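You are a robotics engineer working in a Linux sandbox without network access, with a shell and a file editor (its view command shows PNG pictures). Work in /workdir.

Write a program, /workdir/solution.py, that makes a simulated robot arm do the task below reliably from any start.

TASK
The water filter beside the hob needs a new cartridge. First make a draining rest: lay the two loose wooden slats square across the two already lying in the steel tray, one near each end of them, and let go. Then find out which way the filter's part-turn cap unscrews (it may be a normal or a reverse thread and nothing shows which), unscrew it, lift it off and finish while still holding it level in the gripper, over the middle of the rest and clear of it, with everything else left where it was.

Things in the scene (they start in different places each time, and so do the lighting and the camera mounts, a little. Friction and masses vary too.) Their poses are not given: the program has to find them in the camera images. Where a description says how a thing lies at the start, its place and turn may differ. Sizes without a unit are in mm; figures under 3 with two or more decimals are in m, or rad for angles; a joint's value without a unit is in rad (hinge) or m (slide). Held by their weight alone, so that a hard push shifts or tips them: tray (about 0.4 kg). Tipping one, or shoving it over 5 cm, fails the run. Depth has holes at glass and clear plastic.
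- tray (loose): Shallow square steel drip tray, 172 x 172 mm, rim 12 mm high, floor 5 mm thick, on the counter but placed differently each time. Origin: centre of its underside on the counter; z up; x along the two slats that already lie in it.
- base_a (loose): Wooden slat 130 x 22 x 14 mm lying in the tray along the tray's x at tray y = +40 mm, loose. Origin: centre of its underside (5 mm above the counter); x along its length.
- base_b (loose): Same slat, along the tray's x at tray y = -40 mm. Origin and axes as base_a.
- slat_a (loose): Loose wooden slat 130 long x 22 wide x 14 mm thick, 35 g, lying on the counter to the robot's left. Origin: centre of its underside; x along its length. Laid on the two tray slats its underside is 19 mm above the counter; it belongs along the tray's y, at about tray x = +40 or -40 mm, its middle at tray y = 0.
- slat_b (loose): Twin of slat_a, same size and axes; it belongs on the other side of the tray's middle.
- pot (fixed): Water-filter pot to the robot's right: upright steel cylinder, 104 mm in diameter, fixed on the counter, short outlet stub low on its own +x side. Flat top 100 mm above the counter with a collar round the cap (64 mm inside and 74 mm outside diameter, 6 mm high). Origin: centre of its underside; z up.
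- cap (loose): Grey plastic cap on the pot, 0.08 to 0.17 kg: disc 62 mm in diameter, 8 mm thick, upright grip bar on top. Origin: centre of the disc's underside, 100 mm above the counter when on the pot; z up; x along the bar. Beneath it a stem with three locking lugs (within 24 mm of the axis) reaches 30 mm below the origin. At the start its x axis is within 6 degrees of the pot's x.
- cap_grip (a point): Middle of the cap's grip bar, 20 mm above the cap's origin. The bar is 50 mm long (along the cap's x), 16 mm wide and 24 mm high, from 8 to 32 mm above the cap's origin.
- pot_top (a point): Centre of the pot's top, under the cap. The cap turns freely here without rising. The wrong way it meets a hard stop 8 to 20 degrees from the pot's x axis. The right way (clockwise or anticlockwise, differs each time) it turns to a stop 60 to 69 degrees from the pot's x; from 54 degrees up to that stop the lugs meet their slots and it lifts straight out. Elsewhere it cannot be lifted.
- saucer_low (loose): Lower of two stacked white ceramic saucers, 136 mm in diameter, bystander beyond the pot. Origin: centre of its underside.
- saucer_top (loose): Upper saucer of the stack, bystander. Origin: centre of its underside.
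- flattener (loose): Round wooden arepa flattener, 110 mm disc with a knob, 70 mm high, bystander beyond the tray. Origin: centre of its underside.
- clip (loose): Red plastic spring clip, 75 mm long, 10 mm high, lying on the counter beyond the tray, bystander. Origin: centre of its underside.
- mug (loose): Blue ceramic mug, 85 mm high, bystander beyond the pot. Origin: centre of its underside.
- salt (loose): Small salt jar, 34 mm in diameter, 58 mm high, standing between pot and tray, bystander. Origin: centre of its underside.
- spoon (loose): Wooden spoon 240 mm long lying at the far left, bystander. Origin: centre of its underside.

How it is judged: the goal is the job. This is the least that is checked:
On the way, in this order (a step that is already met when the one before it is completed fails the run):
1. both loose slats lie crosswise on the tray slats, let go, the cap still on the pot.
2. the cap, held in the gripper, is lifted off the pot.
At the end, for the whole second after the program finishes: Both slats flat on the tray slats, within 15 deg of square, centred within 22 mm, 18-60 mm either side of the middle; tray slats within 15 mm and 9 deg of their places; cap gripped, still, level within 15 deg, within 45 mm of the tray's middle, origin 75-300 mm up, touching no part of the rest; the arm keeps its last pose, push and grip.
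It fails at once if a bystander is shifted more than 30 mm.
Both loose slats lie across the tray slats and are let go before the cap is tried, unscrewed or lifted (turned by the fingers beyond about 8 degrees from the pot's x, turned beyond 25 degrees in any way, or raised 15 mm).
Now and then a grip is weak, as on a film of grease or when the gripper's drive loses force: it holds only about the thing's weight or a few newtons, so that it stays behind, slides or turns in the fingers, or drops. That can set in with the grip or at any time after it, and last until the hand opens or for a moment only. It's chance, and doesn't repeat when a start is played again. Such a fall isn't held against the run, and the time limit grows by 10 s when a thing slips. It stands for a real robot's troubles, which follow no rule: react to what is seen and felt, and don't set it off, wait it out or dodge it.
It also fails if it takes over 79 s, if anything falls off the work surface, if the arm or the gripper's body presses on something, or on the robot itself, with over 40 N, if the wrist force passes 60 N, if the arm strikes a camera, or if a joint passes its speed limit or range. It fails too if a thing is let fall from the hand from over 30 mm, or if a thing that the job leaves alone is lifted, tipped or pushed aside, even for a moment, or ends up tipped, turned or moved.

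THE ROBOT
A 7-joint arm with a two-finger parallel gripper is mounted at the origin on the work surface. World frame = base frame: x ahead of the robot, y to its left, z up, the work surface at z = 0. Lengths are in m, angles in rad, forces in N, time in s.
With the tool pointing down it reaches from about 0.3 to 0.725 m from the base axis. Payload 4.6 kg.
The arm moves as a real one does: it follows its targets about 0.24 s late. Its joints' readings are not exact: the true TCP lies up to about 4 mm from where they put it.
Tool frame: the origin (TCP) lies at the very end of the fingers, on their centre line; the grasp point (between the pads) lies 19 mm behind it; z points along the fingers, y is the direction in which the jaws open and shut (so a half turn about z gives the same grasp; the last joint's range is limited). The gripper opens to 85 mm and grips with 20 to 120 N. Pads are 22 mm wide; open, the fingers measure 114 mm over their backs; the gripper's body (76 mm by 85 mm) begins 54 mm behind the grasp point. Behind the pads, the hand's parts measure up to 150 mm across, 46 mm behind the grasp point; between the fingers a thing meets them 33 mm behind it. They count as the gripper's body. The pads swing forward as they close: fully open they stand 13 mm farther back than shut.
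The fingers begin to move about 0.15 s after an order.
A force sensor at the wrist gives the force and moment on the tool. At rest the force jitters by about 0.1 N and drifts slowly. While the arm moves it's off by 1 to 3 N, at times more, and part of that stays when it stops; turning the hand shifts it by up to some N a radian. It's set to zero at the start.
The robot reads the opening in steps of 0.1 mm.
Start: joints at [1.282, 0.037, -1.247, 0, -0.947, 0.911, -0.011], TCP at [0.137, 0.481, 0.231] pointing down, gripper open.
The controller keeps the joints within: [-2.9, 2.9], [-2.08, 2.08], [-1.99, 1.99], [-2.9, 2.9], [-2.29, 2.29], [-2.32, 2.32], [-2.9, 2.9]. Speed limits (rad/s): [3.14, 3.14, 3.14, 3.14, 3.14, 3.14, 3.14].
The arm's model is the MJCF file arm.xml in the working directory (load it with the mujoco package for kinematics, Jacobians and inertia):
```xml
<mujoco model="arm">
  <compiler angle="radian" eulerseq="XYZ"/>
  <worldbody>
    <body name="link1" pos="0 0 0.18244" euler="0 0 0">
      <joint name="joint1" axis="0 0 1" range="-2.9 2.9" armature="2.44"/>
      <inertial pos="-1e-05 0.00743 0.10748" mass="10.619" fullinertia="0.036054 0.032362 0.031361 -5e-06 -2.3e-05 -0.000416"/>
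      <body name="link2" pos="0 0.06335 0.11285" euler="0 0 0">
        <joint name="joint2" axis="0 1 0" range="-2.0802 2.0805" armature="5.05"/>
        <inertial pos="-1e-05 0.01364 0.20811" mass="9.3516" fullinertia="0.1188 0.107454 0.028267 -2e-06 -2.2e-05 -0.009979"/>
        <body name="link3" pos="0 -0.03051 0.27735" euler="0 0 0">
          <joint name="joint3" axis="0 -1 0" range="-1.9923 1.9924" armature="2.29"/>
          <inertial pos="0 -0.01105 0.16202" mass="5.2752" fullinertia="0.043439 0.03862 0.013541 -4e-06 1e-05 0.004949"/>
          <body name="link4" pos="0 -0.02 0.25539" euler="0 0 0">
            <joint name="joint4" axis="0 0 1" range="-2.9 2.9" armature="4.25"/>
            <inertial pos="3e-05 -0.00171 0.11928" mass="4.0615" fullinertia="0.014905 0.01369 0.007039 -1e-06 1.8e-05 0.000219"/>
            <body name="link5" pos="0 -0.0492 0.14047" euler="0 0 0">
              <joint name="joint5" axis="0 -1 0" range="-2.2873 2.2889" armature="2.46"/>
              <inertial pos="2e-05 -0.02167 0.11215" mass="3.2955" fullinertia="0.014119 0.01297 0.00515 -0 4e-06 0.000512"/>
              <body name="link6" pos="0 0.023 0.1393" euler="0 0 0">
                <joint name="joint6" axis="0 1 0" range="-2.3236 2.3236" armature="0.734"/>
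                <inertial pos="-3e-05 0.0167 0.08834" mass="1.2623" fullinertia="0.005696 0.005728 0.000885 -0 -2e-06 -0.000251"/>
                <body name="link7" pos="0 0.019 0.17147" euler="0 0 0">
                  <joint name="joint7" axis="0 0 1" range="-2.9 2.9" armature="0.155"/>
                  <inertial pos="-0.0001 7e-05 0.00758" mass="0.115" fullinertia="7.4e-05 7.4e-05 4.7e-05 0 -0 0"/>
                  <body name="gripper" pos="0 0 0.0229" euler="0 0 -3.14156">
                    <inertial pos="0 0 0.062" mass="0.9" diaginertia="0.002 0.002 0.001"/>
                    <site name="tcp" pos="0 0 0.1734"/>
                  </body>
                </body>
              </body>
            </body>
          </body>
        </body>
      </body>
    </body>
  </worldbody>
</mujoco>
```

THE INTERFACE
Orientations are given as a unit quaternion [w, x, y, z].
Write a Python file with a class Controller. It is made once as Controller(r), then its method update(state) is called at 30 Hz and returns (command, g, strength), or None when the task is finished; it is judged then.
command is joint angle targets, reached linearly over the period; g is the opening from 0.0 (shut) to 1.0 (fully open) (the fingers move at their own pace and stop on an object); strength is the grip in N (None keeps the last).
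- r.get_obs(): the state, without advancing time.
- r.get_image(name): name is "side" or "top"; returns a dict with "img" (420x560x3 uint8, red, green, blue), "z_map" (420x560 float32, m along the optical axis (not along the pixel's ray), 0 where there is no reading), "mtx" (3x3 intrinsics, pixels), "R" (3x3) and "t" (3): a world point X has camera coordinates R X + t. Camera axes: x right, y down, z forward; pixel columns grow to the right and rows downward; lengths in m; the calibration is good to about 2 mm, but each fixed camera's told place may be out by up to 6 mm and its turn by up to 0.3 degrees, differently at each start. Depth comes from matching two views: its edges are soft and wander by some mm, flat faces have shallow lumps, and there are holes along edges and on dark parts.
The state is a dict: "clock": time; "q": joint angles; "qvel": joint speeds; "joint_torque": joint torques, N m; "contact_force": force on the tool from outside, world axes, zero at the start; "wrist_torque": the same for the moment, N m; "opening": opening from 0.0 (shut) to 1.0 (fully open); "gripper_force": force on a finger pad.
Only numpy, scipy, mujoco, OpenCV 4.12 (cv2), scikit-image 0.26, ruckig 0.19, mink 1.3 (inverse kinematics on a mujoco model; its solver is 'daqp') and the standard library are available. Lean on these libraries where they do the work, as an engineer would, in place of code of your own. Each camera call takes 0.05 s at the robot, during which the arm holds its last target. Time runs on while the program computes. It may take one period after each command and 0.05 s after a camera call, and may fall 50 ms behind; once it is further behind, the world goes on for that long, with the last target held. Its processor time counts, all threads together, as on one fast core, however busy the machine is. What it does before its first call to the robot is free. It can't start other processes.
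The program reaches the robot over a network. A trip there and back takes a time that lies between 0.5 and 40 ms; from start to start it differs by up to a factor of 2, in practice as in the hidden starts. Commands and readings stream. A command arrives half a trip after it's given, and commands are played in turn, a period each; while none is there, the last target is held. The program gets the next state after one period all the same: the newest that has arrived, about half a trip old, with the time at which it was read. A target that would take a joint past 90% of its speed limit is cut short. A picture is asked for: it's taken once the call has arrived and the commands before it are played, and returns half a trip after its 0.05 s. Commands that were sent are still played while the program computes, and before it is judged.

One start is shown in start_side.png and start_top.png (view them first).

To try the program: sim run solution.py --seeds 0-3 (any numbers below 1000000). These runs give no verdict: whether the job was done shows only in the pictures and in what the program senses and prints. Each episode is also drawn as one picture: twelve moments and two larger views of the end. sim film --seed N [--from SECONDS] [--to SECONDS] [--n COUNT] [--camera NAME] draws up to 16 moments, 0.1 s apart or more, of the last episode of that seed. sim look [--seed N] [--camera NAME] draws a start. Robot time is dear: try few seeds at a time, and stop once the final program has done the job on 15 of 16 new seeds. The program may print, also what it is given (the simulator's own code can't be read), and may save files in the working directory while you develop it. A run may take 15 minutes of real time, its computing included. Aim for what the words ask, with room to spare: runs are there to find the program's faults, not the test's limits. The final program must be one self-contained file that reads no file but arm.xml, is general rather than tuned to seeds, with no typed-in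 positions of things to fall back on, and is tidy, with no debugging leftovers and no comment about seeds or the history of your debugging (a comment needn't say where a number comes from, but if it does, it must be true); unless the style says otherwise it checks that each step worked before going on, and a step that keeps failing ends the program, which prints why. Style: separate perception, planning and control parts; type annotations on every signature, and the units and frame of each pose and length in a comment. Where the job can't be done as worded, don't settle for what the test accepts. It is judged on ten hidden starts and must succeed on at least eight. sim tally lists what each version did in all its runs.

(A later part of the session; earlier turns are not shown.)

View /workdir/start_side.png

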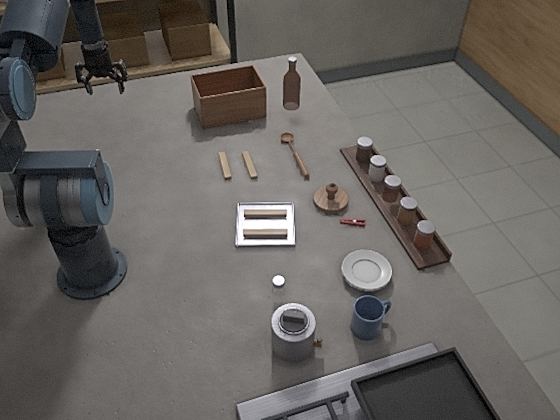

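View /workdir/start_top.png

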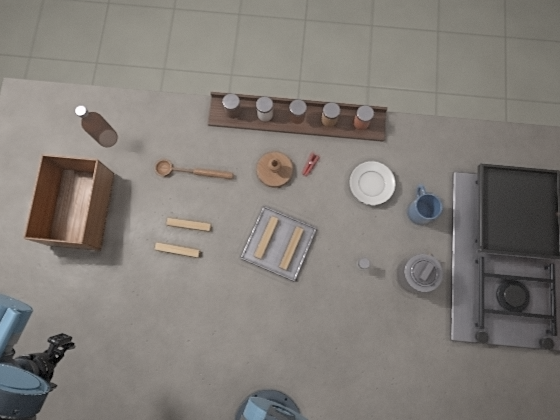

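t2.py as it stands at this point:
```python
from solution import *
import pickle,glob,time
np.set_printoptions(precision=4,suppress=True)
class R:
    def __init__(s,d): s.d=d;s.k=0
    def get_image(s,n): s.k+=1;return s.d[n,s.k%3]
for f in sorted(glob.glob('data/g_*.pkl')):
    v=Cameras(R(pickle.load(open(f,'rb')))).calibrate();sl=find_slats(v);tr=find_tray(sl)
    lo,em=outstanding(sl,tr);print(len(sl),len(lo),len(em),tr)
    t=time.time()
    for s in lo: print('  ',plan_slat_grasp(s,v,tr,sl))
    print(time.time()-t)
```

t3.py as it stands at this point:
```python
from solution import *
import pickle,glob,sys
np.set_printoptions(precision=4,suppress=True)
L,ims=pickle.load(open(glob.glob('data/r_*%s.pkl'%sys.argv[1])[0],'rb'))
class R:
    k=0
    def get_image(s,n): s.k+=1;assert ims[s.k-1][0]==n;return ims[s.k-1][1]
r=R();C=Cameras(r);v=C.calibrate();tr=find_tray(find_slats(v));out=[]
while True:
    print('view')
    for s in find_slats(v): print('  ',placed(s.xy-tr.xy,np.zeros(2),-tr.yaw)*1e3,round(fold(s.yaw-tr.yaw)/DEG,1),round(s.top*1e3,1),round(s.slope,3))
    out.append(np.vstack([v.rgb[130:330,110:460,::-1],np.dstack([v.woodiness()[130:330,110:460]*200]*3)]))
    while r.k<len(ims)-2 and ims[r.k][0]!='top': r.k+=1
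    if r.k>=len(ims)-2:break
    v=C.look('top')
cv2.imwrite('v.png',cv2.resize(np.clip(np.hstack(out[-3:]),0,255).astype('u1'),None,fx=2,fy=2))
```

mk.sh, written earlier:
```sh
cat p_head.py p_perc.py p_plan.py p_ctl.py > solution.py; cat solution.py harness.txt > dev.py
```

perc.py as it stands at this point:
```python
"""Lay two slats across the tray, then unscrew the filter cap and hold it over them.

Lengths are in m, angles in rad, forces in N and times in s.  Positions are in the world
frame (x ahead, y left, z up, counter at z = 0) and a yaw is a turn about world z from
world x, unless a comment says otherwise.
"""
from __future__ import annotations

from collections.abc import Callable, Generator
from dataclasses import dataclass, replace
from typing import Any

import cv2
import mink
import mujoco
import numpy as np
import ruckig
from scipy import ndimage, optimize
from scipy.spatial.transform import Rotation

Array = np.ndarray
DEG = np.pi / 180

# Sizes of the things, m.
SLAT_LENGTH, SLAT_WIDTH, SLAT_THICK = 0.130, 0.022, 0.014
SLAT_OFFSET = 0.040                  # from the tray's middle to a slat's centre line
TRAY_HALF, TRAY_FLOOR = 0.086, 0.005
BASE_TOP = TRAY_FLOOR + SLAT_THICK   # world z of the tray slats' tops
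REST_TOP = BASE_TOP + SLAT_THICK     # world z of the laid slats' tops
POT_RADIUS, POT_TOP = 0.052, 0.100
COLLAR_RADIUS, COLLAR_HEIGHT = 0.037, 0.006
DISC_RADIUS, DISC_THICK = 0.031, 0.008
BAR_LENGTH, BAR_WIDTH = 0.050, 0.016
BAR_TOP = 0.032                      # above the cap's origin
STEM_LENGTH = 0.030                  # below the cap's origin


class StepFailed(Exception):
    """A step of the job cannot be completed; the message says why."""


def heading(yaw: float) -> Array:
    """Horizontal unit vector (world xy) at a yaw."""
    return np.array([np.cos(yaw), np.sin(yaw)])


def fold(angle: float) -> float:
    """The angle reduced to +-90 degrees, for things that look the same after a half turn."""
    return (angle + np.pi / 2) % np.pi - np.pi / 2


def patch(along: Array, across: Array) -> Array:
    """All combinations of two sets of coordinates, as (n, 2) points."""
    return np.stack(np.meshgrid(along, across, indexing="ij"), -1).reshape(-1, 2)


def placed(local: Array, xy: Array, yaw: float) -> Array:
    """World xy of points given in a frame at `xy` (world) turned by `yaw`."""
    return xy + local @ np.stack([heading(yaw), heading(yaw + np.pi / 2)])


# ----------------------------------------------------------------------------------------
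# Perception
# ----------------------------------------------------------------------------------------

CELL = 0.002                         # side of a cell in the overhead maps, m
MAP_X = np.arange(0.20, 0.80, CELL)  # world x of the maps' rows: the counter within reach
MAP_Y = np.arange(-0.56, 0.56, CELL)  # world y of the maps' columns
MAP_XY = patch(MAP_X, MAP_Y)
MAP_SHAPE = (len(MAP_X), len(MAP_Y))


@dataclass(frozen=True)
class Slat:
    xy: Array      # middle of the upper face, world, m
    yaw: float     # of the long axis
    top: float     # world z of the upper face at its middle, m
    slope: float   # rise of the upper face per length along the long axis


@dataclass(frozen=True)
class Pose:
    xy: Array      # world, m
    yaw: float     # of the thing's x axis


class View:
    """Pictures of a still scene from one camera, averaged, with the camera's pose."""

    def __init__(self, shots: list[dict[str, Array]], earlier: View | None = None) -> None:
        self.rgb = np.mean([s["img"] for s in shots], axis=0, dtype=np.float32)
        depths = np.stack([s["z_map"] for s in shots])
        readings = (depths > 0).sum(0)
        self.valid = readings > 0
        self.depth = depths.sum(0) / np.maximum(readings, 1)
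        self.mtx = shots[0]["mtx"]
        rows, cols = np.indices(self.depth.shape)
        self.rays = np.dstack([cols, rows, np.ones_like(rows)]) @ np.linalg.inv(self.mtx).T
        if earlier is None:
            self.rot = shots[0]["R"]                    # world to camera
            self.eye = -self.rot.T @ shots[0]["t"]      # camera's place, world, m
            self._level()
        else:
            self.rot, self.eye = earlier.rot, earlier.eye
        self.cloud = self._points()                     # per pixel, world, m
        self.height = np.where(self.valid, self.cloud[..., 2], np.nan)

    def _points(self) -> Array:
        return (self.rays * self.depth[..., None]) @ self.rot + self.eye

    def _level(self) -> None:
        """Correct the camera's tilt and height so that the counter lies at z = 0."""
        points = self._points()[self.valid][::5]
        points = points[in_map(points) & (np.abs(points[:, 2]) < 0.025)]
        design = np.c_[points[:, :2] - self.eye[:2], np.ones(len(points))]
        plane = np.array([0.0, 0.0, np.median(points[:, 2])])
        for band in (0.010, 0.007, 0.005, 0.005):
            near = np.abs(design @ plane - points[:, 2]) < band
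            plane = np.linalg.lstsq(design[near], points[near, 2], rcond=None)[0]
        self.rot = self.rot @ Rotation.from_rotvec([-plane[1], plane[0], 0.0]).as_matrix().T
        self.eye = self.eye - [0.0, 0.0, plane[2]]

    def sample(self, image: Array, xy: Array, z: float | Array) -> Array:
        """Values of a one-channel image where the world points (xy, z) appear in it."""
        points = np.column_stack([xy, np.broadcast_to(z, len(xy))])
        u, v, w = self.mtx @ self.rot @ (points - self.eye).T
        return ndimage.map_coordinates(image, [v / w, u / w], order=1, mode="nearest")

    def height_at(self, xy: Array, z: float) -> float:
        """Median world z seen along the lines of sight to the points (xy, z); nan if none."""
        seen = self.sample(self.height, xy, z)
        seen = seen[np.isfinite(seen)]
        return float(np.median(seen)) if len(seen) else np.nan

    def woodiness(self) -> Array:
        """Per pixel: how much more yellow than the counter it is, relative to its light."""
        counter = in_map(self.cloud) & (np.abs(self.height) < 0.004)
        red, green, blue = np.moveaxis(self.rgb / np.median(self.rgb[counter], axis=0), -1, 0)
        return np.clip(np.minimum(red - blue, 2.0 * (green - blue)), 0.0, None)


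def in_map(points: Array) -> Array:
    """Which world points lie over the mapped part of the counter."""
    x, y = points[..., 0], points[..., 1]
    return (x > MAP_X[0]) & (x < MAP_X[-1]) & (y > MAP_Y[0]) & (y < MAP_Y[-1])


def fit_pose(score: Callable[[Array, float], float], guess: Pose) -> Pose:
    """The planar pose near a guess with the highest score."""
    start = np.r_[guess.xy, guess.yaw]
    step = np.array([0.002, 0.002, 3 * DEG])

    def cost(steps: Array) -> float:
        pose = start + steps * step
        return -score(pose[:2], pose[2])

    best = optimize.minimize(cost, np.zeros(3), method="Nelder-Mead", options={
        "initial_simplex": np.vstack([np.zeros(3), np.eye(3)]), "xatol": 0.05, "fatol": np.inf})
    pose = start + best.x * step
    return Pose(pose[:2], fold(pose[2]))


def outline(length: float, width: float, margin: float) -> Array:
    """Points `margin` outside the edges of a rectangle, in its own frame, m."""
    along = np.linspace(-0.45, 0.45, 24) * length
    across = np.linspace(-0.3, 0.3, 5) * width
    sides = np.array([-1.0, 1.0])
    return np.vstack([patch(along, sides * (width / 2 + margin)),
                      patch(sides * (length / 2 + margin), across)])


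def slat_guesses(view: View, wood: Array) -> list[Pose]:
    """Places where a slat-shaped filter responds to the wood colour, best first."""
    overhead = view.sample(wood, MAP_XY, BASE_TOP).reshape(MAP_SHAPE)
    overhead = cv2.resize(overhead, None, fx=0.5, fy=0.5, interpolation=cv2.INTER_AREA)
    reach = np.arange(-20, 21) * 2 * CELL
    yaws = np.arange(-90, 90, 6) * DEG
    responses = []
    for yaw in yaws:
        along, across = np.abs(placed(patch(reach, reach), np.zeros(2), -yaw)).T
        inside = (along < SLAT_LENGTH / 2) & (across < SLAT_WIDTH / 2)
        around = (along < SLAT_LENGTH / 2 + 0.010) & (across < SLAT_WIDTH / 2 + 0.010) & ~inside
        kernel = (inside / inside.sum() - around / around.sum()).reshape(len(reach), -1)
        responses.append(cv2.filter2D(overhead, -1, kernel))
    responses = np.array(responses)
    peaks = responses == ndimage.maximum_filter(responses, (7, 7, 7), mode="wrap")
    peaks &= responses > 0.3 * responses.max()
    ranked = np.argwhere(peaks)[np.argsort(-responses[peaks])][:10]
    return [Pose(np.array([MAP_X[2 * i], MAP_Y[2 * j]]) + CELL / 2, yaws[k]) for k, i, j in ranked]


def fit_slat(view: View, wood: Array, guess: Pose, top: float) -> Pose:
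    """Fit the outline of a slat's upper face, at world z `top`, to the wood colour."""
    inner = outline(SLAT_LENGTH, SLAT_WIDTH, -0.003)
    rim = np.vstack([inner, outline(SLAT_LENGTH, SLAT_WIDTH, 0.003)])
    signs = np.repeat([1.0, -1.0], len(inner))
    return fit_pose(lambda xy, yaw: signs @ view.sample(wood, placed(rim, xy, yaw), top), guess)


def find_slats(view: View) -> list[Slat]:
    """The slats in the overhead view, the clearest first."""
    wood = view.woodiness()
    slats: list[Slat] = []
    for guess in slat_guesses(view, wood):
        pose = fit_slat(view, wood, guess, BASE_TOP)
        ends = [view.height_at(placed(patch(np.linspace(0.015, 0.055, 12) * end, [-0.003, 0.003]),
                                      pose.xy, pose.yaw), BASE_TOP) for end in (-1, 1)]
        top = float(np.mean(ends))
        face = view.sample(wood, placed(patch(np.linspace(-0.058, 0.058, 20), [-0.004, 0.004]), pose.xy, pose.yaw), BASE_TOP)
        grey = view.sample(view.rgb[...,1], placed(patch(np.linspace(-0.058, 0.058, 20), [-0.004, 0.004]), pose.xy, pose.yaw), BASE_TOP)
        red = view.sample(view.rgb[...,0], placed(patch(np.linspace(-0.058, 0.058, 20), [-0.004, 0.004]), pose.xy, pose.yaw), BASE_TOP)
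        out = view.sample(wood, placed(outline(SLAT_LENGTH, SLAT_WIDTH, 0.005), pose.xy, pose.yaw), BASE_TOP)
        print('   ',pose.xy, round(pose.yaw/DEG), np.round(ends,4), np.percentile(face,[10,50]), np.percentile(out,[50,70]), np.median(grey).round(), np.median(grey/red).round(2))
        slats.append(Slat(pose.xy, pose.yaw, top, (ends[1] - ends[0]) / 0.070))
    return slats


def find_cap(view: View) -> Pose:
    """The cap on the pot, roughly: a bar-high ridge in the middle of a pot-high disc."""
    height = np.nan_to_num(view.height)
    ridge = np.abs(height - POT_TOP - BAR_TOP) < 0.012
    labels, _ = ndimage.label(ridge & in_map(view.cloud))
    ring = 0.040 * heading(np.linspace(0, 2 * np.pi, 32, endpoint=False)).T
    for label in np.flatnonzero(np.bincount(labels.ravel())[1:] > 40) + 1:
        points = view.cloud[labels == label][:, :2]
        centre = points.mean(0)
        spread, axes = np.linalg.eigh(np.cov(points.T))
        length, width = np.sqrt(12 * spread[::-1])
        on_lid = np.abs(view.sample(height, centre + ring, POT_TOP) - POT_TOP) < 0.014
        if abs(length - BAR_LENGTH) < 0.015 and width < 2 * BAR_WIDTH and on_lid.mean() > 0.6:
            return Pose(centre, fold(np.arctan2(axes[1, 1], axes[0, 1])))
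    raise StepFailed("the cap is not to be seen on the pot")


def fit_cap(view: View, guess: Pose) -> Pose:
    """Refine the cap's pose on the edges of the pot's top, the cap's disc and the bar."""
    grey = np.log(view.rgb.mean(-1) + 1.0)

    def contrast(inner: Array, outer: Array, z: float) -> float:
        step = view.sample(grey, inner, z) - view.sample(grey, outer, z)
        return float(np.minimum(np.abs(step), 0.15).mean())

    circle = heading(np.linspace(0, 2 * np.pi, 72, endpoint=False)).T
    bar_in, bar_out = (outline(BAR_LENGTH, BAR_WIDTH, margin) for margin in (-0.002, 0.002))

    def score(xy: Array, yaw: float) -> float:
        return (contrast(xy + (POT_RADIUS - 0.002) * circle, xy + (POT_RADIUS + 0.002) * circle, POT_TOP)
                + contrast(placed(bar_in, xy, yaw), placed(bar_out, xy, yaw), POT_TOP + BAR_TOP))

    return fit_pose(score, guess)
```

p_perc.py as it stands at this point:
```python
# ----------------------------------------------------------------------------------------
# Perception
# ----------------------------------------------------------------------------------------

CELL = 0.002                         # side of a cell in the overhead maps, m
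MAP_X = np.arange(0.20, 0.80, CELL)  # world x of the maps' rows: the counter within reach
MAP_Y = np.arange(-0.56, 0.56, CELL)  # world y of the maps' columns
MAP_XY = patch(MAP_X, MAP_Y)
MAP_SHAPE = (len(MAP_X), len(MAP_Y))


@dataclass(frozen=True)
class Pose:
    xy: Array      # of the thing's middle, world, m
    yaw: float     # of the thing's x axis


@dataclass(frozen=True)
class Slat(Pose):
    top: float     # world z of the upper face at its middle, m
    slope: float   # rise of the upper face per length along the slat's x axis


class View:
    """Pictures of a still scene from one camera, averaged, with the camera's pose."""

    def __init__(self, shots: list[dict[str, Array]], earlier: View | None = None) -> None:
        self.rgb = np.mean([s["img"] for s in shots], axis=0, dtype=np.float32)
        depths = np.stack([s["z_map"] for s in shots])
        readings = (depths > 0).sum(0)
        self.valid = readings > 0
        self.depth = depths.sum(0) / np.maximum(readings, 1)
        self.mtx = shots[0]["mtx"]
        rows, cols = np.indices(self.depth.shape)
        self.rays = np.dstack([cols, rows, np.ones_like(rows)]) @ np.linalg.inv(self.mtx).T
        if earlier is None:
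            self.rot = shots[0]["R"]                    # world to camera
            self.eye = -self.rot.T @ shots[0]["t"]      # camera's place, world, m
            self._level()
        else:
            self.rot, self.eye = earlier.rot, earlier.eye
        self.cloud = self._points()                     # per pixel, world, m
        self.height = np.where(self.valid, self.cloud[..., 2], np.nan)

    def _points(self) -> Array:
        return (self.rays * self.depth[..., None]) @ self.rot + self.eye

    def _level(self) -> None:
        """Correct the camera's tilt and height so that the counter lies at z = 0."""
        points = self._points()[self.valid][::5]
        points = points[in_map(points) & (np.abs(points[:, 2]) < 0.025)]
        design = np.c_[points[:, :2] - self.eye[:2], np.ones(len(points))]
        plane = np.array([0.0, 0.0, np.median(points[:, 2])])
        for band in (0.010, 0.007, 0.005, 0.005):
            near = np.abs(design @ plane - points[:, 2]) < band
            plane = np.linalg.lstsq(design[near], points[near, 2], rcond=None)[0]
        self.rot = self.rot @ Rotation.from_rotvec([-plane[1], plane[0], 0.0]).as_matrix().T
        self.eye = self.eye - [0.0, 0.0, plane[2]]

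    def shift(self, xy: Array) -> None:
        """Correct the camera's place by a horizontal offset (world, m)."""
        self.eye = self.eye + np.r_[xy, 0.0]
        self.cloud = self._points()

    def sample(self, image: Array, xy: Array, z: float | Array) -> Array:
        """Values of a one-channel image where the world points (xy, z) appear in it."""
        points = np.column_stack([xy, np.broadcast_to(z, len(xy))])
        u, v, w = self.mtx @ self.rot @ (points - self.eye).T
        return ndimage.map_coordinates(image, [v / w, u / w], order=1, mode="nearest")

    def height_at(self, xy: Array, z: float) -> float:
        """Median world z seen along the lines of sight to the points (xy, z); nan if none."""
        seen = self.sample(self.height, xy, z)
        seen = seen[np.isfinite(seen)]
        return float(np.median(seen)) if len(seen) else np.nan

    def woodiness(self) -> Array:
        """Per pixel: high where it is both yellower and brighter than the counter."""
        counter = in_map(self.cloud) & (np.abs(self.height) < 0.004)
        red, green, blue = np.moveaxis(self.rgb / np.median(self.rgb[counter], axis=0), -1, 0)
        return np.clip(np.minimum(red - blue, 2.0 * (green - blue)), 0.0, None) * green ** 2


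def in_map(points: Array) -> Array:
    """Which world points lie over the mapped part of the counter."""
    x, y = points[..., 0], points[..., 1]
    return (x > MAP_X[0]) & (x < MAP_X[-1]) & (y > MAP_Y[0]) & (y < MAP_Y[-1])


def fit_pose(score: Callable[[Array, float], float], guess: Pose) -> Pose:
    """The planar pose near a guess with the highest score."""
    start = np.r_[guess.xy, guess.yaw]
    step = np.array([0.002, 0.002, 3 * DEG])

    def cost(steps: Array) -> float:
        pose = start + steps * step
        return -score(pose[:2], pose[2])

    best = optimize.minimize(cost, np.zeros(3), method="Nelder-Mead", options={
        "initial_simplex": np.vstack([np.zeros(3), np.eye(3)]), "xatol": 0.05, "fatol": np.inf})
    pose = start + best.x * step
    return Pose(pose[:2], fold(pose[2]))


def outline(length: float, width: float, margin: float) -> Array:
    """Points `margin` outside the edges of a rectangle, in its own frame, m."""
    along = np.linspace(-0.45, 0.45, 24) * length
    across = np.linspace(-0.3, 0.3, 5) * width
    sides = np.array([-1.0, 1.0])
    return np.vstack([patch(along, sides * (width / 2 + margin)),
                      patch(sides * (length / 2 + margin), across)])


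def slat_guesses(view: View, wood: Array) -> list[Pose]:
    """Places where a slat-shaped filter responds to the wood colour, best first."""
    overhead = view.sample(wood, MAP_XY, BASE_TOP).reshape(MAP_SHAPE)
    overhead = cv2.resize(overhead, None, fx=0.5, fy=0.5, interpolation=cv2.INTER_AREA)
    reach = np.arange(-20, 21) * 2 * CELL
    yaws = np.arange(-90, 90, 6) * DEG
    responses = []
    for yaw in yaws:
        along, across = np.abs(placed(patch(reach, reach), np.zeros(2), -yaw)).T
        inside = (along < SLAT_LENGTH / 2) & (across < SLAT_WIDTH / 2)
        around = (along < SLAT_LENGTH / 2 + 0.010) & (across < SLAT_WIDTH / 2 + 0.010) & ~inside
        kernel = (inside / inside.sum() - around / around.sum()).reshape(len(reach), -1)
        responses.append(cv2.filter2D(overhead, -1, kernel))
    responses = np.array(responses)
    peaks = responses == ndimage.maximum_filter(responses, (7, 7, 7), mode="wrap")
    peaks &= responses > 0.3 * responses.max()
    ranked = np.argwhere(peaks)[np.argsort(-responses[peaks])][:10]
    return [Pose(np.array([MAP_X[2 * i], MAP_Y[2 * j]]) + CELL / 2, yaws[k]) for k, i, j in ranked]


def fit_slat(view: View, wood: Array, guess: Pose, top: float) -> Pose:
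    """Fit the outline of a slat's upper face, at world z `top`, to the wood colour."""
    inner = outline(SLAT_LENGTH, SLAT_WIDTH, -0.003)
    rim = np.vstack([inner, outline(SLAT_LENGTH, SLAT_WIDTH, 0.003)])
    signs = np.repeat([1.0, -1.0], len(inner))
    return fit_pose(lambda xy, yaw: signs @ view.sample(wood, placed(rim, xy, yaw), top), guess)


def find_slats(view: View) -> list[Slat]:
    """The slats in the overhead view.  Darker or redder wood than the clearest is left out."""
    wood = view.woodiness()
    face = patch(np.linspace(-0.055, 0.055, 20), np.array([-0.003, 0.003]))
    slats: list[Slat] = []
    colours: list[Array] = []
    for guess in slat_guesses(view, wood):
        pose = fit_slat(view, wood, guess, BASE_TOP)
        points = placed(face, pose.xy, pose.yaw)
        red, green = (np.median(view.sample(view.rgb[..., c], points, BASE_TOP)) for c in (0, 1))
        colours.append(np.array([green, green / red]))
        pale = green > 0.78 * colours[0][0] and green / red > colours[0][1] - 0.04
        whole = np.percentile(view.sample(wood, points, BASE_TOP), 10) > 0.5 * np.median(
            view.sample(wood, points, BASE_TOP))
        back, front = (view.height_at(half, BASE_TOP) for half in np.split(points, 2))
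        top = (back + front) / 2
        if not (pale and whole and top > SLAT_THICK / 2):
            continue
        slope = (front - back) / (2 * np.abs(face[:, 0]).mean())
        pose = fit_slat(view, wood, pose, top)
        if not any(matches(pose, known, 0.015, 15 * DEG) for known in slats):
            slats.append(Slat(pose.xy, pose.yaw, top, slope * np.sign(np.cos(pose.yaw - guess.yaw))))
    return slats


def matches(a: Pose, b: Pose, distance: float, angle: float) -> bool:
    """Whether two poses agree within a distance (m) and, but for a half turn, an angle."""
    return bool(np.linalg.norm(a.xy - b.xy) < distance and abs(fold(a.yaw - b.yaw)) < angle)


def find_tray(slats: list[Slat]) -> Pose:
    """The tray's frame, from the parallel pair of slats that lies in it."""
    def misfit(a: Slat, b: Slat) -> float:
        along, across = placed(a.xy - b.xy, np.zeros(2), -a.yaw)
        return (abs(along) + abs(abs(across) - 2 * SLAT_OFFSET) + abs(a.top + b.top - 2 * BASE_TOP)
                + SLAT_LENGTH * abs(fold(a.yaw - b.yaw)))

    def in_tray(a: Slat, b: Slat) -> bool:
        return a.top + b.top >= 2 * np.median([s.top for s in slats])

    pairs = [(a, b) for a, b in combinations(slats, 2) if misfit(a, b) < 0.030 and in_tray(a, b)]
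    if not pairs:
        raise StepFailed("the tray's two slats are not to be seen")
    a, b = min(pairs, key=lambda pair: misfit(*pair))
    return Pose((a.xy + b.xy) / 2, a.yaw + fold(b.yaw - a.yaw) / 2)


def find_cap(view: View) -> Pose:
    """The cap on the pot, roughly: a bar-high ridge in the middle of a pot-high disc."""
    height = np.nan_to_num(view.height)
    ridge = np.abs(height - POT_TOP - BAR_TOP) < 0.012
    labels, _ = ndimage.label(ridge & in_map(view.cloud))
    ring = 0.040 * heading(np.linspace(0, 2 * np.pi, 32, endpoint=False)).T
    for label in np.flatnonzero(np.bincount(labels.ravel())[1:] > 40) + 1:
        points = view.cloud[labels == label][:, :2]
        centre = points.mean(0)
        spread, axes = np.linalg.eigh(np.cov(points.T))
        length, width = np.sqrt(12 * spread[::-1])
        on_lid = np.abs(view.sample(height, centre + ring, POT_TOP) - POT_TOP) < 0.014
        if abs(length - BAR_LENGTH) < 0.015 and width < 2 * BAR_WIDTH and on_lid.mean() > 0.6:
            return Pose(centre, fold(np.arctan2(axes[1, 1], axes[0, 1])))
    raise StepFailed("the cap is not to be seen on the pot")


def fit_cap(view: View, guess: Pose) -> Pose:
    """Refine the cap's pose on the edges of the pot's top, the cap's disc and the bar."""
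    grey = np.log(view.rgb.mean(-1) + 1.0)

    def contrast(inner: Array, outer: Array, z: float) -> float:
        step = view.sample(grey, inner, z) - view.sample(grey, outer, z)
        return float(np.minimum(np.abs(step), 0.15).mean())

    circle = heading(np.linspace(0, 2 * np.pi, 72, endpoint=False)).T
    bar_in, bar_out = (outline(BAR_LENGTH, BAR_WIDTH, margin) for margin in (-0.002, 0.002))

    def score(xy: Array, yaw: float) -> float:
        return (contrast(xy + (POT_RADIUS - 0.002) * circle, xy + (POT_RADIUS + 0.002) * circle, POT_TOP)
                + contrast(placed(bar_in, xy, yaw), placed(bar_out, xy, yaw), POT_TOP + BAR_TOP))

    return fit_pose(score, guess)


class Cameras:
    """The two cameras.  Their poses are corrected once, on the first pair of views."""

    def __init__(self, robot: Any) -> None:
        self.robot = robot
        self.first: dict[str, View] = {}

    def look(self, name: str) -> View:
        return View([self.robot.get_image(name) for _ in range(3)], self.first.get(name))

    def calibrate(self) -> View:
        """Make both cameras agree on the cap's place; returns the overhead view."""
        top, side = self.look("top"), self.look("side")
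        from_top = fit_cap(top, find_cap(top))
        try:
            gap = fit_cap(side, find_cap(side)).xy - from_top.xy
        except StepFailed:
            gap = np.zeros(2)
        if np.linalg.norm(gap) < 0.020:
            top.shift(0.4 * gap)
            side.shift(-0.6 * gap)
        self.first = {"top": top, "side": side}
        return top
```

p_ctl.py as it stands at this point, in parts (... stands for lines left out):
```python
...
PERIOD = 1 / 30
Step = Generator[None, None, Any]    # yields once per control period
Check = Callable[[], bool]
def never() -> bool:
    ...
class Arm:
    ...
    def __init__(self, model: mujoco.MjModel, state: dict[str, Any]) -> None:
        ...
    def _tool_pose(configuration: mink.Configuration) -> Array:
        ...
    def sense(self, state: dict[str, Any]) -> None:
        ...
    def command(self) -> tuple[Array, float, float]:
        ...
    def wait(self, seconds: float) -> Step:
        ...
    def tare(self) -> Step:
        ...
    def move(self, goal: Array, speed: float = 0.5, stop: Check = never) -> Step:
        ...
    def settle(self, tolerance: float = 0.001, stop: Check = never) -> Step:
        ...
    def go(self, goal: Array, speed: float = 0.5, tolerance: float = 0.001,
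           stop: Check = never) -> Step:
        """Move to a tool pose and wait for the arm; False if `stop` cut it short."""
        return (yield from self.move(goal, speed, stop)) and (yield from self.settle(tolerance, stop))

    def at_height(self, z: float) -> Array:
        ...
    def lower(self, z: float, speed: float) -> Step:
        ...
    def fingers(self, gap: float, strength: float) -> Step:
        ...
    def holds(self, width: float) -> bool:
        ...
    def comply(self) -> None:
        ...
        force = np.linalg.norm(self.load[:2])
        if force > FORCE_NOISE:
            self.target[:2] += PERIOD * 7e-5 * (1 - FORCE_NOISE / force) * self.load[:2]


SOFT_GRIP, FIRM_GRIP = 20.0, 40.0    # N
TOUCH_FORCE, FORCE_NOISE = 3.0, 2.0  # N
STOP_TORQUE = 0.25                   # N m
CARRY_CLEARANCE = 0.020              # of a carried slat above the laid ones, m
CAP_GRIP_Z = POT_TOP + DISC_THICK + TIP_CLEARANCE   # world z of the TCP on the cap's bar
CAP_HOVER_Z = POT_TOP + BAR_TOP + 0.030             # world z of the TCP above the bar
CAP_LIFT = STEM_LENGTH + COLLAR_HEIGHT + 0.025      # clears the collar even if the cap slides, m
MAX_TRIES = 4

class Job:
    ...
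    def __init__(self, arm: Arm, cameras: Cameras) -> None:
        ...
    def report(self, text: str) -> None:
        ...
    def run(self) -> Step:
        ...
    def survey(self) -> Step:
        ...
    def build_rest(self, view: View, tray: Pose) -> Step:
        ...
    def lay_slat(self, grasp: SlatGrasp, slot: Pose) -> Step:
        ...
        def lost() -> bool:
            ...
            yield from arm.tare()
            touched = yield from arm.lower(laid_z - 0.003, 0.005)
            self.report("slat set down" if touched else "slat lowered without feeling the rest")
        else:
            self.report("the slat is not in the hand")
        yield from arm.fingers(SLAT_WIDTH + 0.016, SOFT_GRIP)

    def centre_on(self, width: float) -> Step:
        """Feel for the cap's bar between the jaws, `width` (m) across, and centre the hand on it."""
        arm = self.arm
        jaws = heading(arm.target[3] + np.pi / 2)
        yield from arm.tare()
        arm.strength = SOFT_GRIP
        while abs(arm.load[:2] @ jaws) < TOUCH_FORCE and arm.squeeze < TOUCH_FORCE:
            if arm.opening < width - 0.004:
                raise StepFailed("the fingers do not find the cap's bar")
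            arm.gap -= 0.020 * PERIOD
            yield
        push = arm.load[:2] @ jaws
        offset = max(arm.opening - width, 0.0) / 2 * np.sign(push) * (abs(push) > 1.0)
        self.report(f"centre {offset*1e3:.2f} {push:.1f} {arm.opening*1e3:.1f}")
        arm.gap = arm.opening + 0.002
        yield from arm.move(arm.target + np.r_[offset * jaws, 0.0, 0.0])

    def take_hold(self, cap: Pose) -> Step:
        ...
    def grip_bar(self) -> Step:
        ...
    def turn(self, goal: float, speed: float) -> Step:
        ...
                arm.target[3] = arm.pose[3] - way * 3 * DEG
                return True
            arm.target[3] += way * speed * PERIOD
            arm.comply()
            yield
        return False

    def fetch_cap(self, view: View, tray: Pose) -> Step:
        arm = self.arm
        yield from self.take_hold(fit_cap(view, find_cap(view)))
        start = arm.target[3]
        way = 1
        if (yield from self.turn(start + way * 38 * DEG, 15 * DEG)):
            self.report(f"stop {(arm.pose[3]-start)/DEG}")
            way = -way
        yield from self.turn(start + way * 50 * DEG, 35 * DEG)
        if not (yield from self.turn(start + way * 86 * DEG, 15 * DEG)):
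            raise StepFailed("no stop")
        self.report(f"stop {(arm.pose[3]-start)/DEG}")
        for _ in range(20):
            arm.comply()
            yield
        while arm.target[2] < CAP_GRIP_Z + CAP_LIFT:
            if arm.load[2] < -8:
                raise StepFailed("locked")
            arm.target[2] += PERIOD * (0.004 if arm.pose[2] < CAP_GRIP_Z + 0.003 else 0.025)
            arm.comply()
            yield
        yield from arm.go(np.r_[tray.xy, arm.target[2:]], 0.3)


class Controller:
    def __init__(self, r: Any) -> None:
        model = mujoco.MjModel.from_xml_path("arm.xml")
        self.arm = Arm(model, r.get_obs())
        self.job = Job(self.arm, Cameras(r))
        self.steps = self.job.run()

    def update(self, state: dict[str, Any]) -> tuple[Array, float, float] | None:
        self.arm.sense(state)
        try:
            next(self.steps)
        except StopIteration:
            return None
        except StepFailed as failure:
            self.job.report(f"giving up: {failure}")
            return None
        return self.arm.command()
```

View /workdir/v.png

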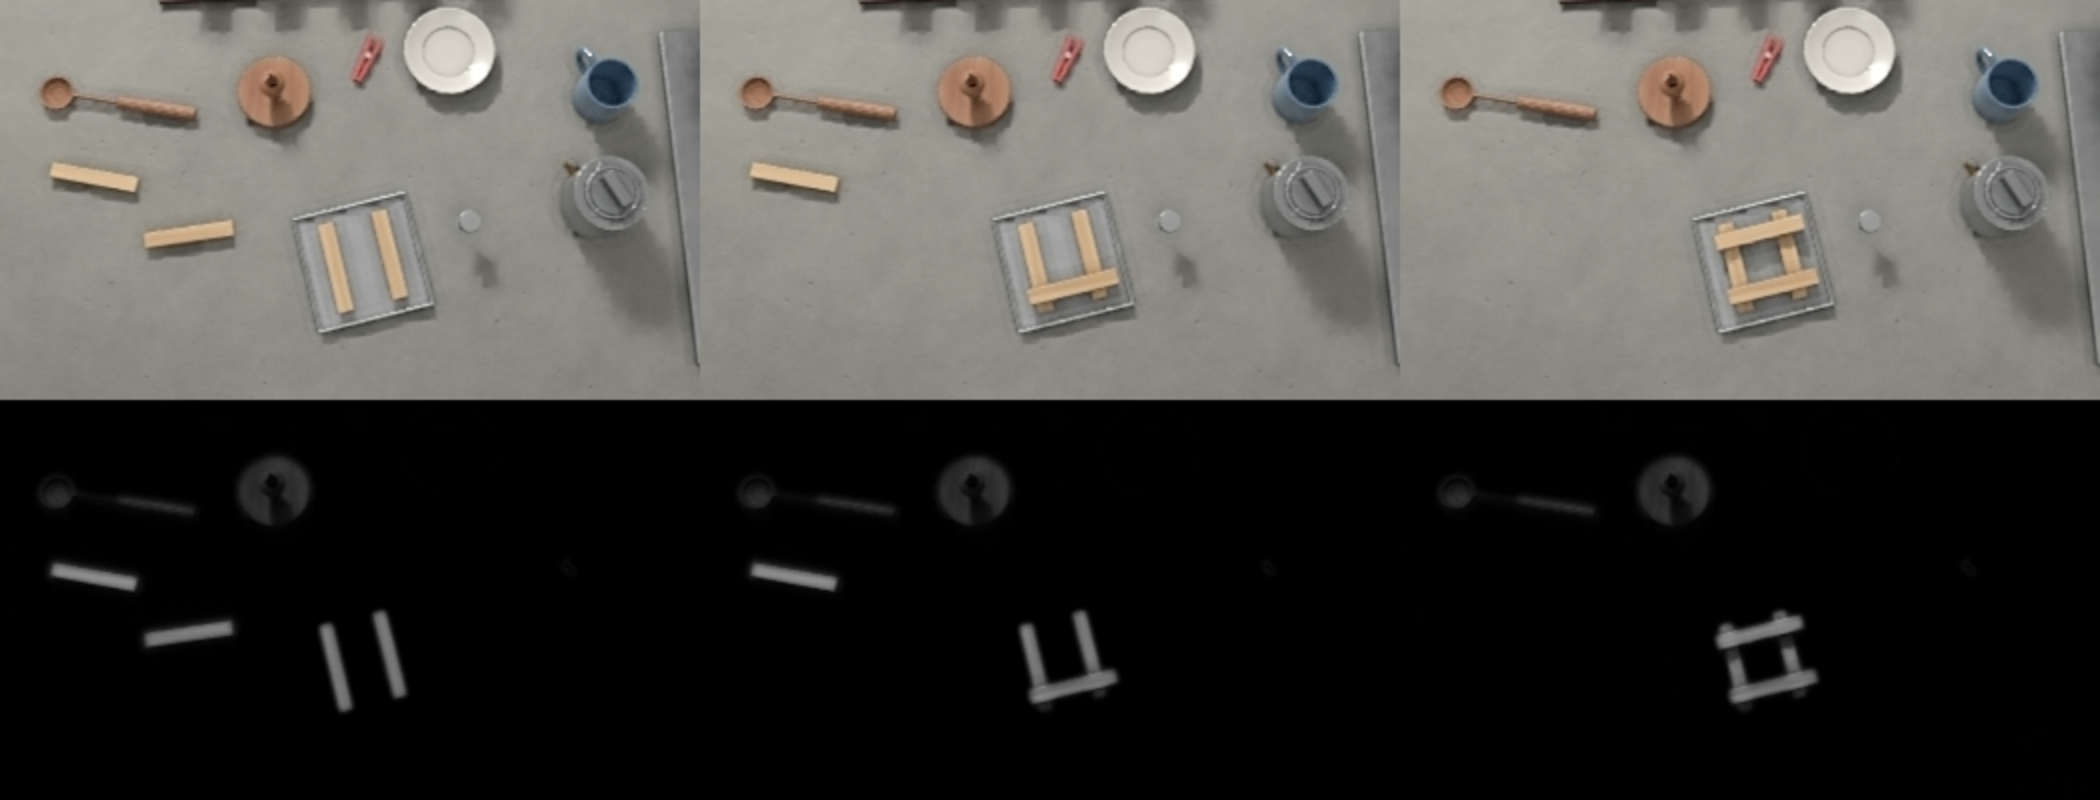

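```bash
cd /workdir; python - <<'E'
s=open('p_perc.py').read()
a=s.index('def find_slats');b=s.index('def matches')
s=s[:a]+'''def find_slats(view: View) -> list[Slat]:
    """The slats in the overhead view.  Darker or redder wood than the clearest is left out."""
    wood = view.woodiness()
    face = patch(np.linspace(-0.055, 0.055, 20), np.array([-0.003, 0.003]))
    slats: list[Slat] = []
    clearest = None
    for guess in slat_guesses(view, wood):
        pose = fit_slat(view, wood, guess, BASE_TOP)
        points = placed(face, pose.xy, pose.yaw)
        red, green, blue = (view.sample(view.rgb[..., c], points, BASE_TOP) for c in range(3))
        light, hue, tint = np.percentile(green, 75), np.median(green / red), 1 - blue / red
        clearest = clearest or (light, hue)
        pale = light > 0.75 * clearest[0] and hue > clearest[1] - 0.04
        whole = np.percentile(tint, 10) > 0.65 * np.median(tint)
        back, front = (view.height_at(half, BASE_TOP) for half in np.split(points, 2))
        top, slope = (back + front) / 2, (front - back) / (2 * np.abs(face[:, 0]).mean())
        if pale and whole and top > SLAT_THICK / 2:
            pose = fit_slat(view, wood, pose, top)
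            if not any(matches(pose, known, 0.030, 15 * DEG) for known in slats):
                slats.append(Slat(pose.xy, pose.yaw, top, slope))
    return slats


'''+s[b:]
s=s.replace("return Pose(pose[:2], fold(pose[2]))","return Pose(pose[:2], pose[2])")
s=s.replace("0.0, None) * green ** 2","0.0, None) * green").replace("responses > 0.3 * responses.max()","responses > 0.25 * responses.max()").replace("[:10]","[:12]")
open('p_perc.py','w').write(s)

s=open('p_ctl.py').read()
a=s.index('    def centre_on');b=s.index('class Controller')
s=s[:a]+'''    def fetch_cap(self, view: View, tray: Pose) -> Step:
        """Unscrew the cap, lift it off and hold it over the rest."""
        arm = self.arm
        cap = fit_cap(view, find_cap(view))
        yield from self.reach_cap(cap)
        thread = Thread(start=arm.target[3])
        for _ in range(MAX_TRIES):
            if not ((yield from self.grip_bar()) and (yield from self.unscrew(thread))):
                self.report("the grip on the bar gives way: gripping again")
                yield from self.release_bar()
                continue
            seat = arm.target.copy()
            if not (yield from self.lift_cap()):
                self.report("the cap does not come up: trying again")
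                yield from arm.lower(seat[2], 0.007)
                yield from self.release_bar()
                continue
            if (yield from arm.go(np.r_[tray.xy, arm.target[2:]], 0.3, 0.003, self.cap_lost)):
                self.report("the cap is held over the rest")
                return
            self.report("the cap has slipped from the hand")
            arm.gap = BAR_WIDTH + 0.022
            view = yield from self.survey()
            cap = fit_cap(view, find_cap(view))
            yaw = seat[3] + fold(cap.yaw - seat[3])
            yield from arm.go(np.r_[seat[:2], CAP_HOVER_Z, yaw], tolerance=0.004)
            yield from arm.go(arm.at_height(CAP_GRIP_Z), 0.08)
            yield from arm.tare()
        raise StepFailed("the cap keeps slipping or sticking")

    def cap_lost(self) -> bool:
        return not self.arm.holds(BAR_WIDTH)

    def reach_cap(self, cap: Pose) -> Step:
        """Put the open hand round the bar, on the cap's axis, found by feel along and across it."""
        arm = self.arm
        yaw = tool_yaw(cap.yaw, cap.xy)
        arm.gap = BAR_LENGTH + 0.026
        crosswise = tool_yaw(yaw + np.pi / 2, cap.xy)
        yield from arm.go(np.r_[cap.xy, CAP_HOVER_Z, crosswise], tolerance=0.004)
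        yield from arm.go(arm.at_height(CAP_GRIP_Z), 0.08)
        yield from self.centre_on(BAR_LENGTH)
        yield from arm.fingers(BAR_LENGTH + 0.020, SOFT_GRIP)
        yield from arm.move(np.r_[arm.target[:3], yaw])
        arm.gap = BAR_WIDTH + 0.022
        yield from arm.settle()
        yield from self.centre_on(BAR_WIDTH)
        yield from arm.settle(0.0005)

    def centre_on(self, width: float) -> Step:
        """Close slowly until a pad meets the bar, `width` (m) across, and centre the hand on it."""
        arm = self.arm
        jaws = heading(arm.target[3] + np.pi / 2)
        yield from arm.tare()
        while abs(arm.load[:2] @ jaws) < TOUCH_FORCE and arm.opening > width:
            if arm.gap < width - 0.008:
                break
            arm.gap -= 0.020 * PERIOD
            yield
        push = arm.load[:2] @ jaws
        offset = max(arm.opening - width, 0.0) / 2 * np.sign(push) * (abs(push) > 1.0)
        self.report(f"centre {offset*1e3:.2f} {push:.1f} {arm.opening*1e3:.1f}")
        arm.gap = arm.opening + 0.002
        yield from arm.move(arm.target + np.r_[offset * jaws, 0.0, 0.0])

    def yield_for(self, seconds: float) -> Step:
        for _ in range(round(seconds / PERIOD)):
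            self.arm.comply()
            yield

    def grip_bar(self) -> Step:
        """Close on the bar; True if the pads lie flat on it."""
        arm = self.arm
        arm.gap, arm.strength = 0.0, SOFT_GRIP
        yield from self.yield_for(0.6)
        arm.strength = FIRM_GRIP
        yield from self.yield_for(0.3)
        return arm.holds(BAR_WIDTH)

    def release_bar(self) -> Step:
        yield from self.arm.fingers(BAR_WIDTH + 0.022, SOFT_GRIP)
        yield from self.arm.settle()
        yield from self.arm.tare()

    def turn(self, thread: Thread) -> Step:
        """Turn the cap until it meets a stop (True) or the grip gives way (False)."""
        arm = self.arm
        while -thread.way * arm.load[3] < STOP_TORQUE:
            if self.cap_lost():
                return False
            turned = thread.turned(arm.target[3])
            if turned > FURTHEST_STOP + 12 * DEG:
                raise StepFailed("the cap turns without meeting a stop")
            arm.target[3] += thread.way * thread.speed(turned) * PERIOD
            arm.comply()
            yield
        return True

    def unscrew(self, thread: Thread) -> Step:
        """Find the way in which the cap turns far, and leave it just short of that stop."""
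        arm = self.arm
        for _ in range(2):
            stopped = yield from self.turn(thread)
            turned = thread.turned(arm.pose[3])
            arm.target[3] = arm.pose[3] - thread.way * (5 if stopped else 10) * DEG
            if not stopped:
                return False
            self.report(f"the cap stops {thread.way * turned / DEG:+.0f} degrees from its start")
            if turned > WRONG_WAY_LIMIT:
                yield from self.yield_for(0.6)
                return True
            thread.reverse()
        raise StepFailed("the cap does not turn far either way")

    def lift_cap(self) -> Step:
        """Draw the cap straight up until it is clear of the pot; False if it is held down."""
        arm = self.arm
        while arm.target[2] < CAP_GRIP_Z + CAP_LIFT and not self.cap_lost():
            if arm.load[2] < -LIFT_FORCE:
                arm.target[2] = arm.pose[2]
                return False
            arm.target[2] += PERIOD * (0.004 if arm.pose[2] < CAP_GRIP_Z + 0.003 else 0.025)
            arm.comply()
            yield
        return True


'''+s[b:]
s=s.replace("STOP_TORQUE = 0.25 ","LIFT_FORCE = 12.0                    # N\nSTOP_TORQUE = 0.25 ")
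s=s.replace("        return (yield from self.move(goal, speed, stop)) and","        return (yield from self.move(goal, speed, stop)) and")
open('p_ctl.py','w').write(s)
s=open('p_plan.py').read()
s+='''# Turns of the cap from where it starts, which is within 6 degrees of the pot's x axis.
WRONG_WAY_STOP, NEAREST_STOP, FURTHEST_STOP = (20 + 6) * DEG, (60 - 6) * DEG, (69 + 6) * DEG
WRONG_WAY_LIMIT = (WRONG_WAY_STOP + NEAREST_STOP) / 2 + 3 * DEG


@dataclass
class Thread:
    """What is known of the way in which the cap unscrews."""
    start: float          # tool yaw at the first grip
    way: int = 1          # the way being tried: +1 anticlockwise from above, -1 clockwise
    known: bool = False   # the other way has been ruled out

    def turned(self, yaw: float) -> float:
        """How far a tool yaw lies from the start, in the way being tried."""
        return self.way * (yaw - self.start)

    def reverse(self) -> None:
        self.way, self.known = -self.way, True

    def speed(self, turned: float) -> float:
        """Turning speed, rad/s: slow wherever a stop may be met."""
        free = turned < NEAREST_STOP - 4 * DEG and (self.known or turned > WRONG_WAY_LIMIT)
        return (35 if free else 15) * DEG


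'''
open('p_plan.py','w').write(s)
E
sh mk.sh; python t2.py | grep Pose; python t3.py 6932; python t3.py 7577 | tail -5; sim run dev.py --seeds 1-6
```

```text
4 2 2 Pose(xy=array([0.5614, 0.1017]), yaw=np.float64(-0.3806308419290247))
5 3 2 Pose(xy=array([ 0.4369, -0.0229]), yaw=np.float64(0.19831405392057985))
4 2 2 Pose(xy=array([0.49 , 0.023]), yaw=np.float64(-0.39992119322046293))
4 2 2 Pose(xy=array([ 0.474, -0.063]), yaw=np.float64(-0.12785893552605646))
4 2 2 Pose(xy=array([0.458 , 0.0063]), yaw=np.float64(0.15839326739046505))
4 2 2 Pose(xy=array([ 0.4664, -0.0685]), yaw=np.float64(-0.22583090579846768))
4 2 2 Pose(xy=array([0.4536, 0.1261]), yaw=np.float64(0.1075436718993817))
4 2 2 Pose(xy=array([0.5092, 0.0745]), yaw=np.float64(0.03554830014648138))
view
   [-0.1397 39.9079] 0.0 18.6 0.011
   [  0.1397 -39.9079] -0.0 18.8 0.049
   [213.8988 355.1821] 65.8 15.1 -0.031
   [ 98.1938 236.6795] 84.6 12.7 0.001
   [298.7142 243.7163] 66.0 13.1 -0.004
view
   [214.1695 355.4073] 65.9 14.4 -0.037
   [-0.5468 40.2781] -0.6 19.4 -0.06
   [ -1.0888 -39.875 ] 0.6 20.8 0.034
   [-40.2387  -5.2318] -90.0 32.1 0.006
view
   [39.3511 -5.4723] -89.6 33.6 0.081
   [-40.2177  -5.2273] -90.0 31.8 0.018
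   [ 0.0208 40.5855] 0.1 21.6 0.025
   [ -1.2897 -39.7286] 0.4 23.4 0.093
   [299.0356 243.8661] 66.9 14.6 -0.011
view
   [43.8102 -0.5034] -89.8 31.6 0.059
   [-35.8237   2.1429] -89.7 32.2 0.006
   [-0.1307 39.0567] -0.4 21.8 -0.026
   [ -0.5687 -40.5846] 0.3 20.5 0.027
seed 1: ran (47.51 s, 0.62 s of it while the program computed)
  peaks (forces smoothed over 0.04 s; joint_speed as a share of its limit): {'wrist_N': 15.6, 'joint_speed': 0.56}
  printed:
    /workdir/data/r_5136656027.pkl
     10.0 s  slat set down
     22.5 s  slat set down
     25.5 s  both slats lie across the tray slats
     31.3 s  centre 0.00 5.2 49.6
     34.8 s  centre 0.00 0.2 15.6
     40.2 s  the cap stops +68 degrees from its start
     46.0 s  the cap is held over the rest
seed 2: ran (62.14 s, 0.77 s of it while the program computed)
  peaks (forces smoothed over 0.04 s; joint_speed as a share of its limit): {'wrist_N': 17.68, 'joint_speed': 0.6}
  printed:
    /workdir/data/r_5136640439.pkl
     10.5 s  slat set down
     23.5 s  slat set down
     26.7 s  both slats lie across the tray slats
     32.6 s  centre -0.00 -2.5 49.8
     36.1 s  centre -1.13 -3.4 18.3
     42.0 s  the grip on the bar gives way: gripping again
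     44.1 s  the cap stops +67 degrees from its start
     46.6 s  the cap has slipped from the hand
     55.0 s  the cap stops +67 degrees from its start
     60.7 s  the cap is held over the rest
seed 3: ran (45.99 s, 0.65 s of it while the program computed)
  peaks (forces smoothed over 0.04 s; joint_speed as a share of its limit): {'wrist_N': 16.08, 'joint_speed': 0.56}
  printed:
    /workdir/data/r_5136640849.pkl
      9.3 s  slat set down
     21.0 s  slat set down
     23.4 s  both slats lie across the tray slats
     29.3 s  centre 0.26 4.9 50.5
     32.9 s  centre -0.25 -6.7 16.5
     38.5 s  the cap stops +69 degrees from its start
     44.5 s  the cap is held over the rest
seed 4: ran (54.86 s, 0.88 s of it while the program computed)
  peaks (forces smoothed over 0.04 s; joint_speed as a share of its limit): {'wrist_N': 15.1, 'joint_speed': 0.61}
  printed:
    /workdir/data/r_5136677121.pkl
      5.3 s  the slat is not in the hand
     17.6 s  slat set down
     30.2 s  slat set down
     33.2 s  both slats lie across the tray slats
     38.8 s  centre 2.10 4.2 54.2
     42.2 s  centre 2.75 4.1 21.5
     47.6 s  the cap stops +59 degrees from its start
     53.4 s  the cap is held over the rest
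seed 5: ran (52.63 s, 0.84 s of it while the program computed)
  peaks (forces smoothed over 0.04 s; joint_speed as a share of its limit): {'wrist_N': 15.38, 'joint_speed': 0.67}
  printed:
    /workdir/data/r_5194807071.pkl
      9.3 s  slat set down
     16.4 s  the slat is not in the hand
     27.7 s  slat set down
     30.1 s  both slats lie across the tray slats
     35.7 s  centre 2.91 4.0 55.8
     39.2 s  centre 2.24 3.1 20.5
     42.1 s  the cap stops +17 degrees from its start
     44.8 s  the cap stops -61 degrees from its start
     51.1 s  the cap is held over the rest
seed 6: ran (44.27 s, 0.72 s of it while the program computed)
  peaks (forces smoothed over 0.04 s; joint_speed as a share of its limit): {'wrist_N': 15.55, 'joint_speed': 0.68}
  printed:
    /workdir/data/r_5195018373.pkl
      9.2 s  slat set down
     19.9 s  slat set down
     22.3 s  both slats lie across the tray slats
     27.8 s  centre 2.10 4.1 54.2
     31.4 s  centre -1.13 -4.4 18.3
     34.2 s  the cap stops +17 degrees from its start
     36.5 s  the cap stops -54 degrees from its start
     42.8 s  the cap is held over the rest
seed 1 drawn, picture: /workdir/pics/film_17_1.png
seed 2 drawn, picture: /workdir/pics/film_17_2.png
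seed 3 drawn, picture: /workdir/pics/film_17_3.png
seed 4 drawn, picture: /workdir/pics/film_17_4.png
seed 5 drawn, picture: /workdir/pics/film_17_5.png
seed 6 drawn, picture: /workdir/pics/film_17_6.png
6 run
```

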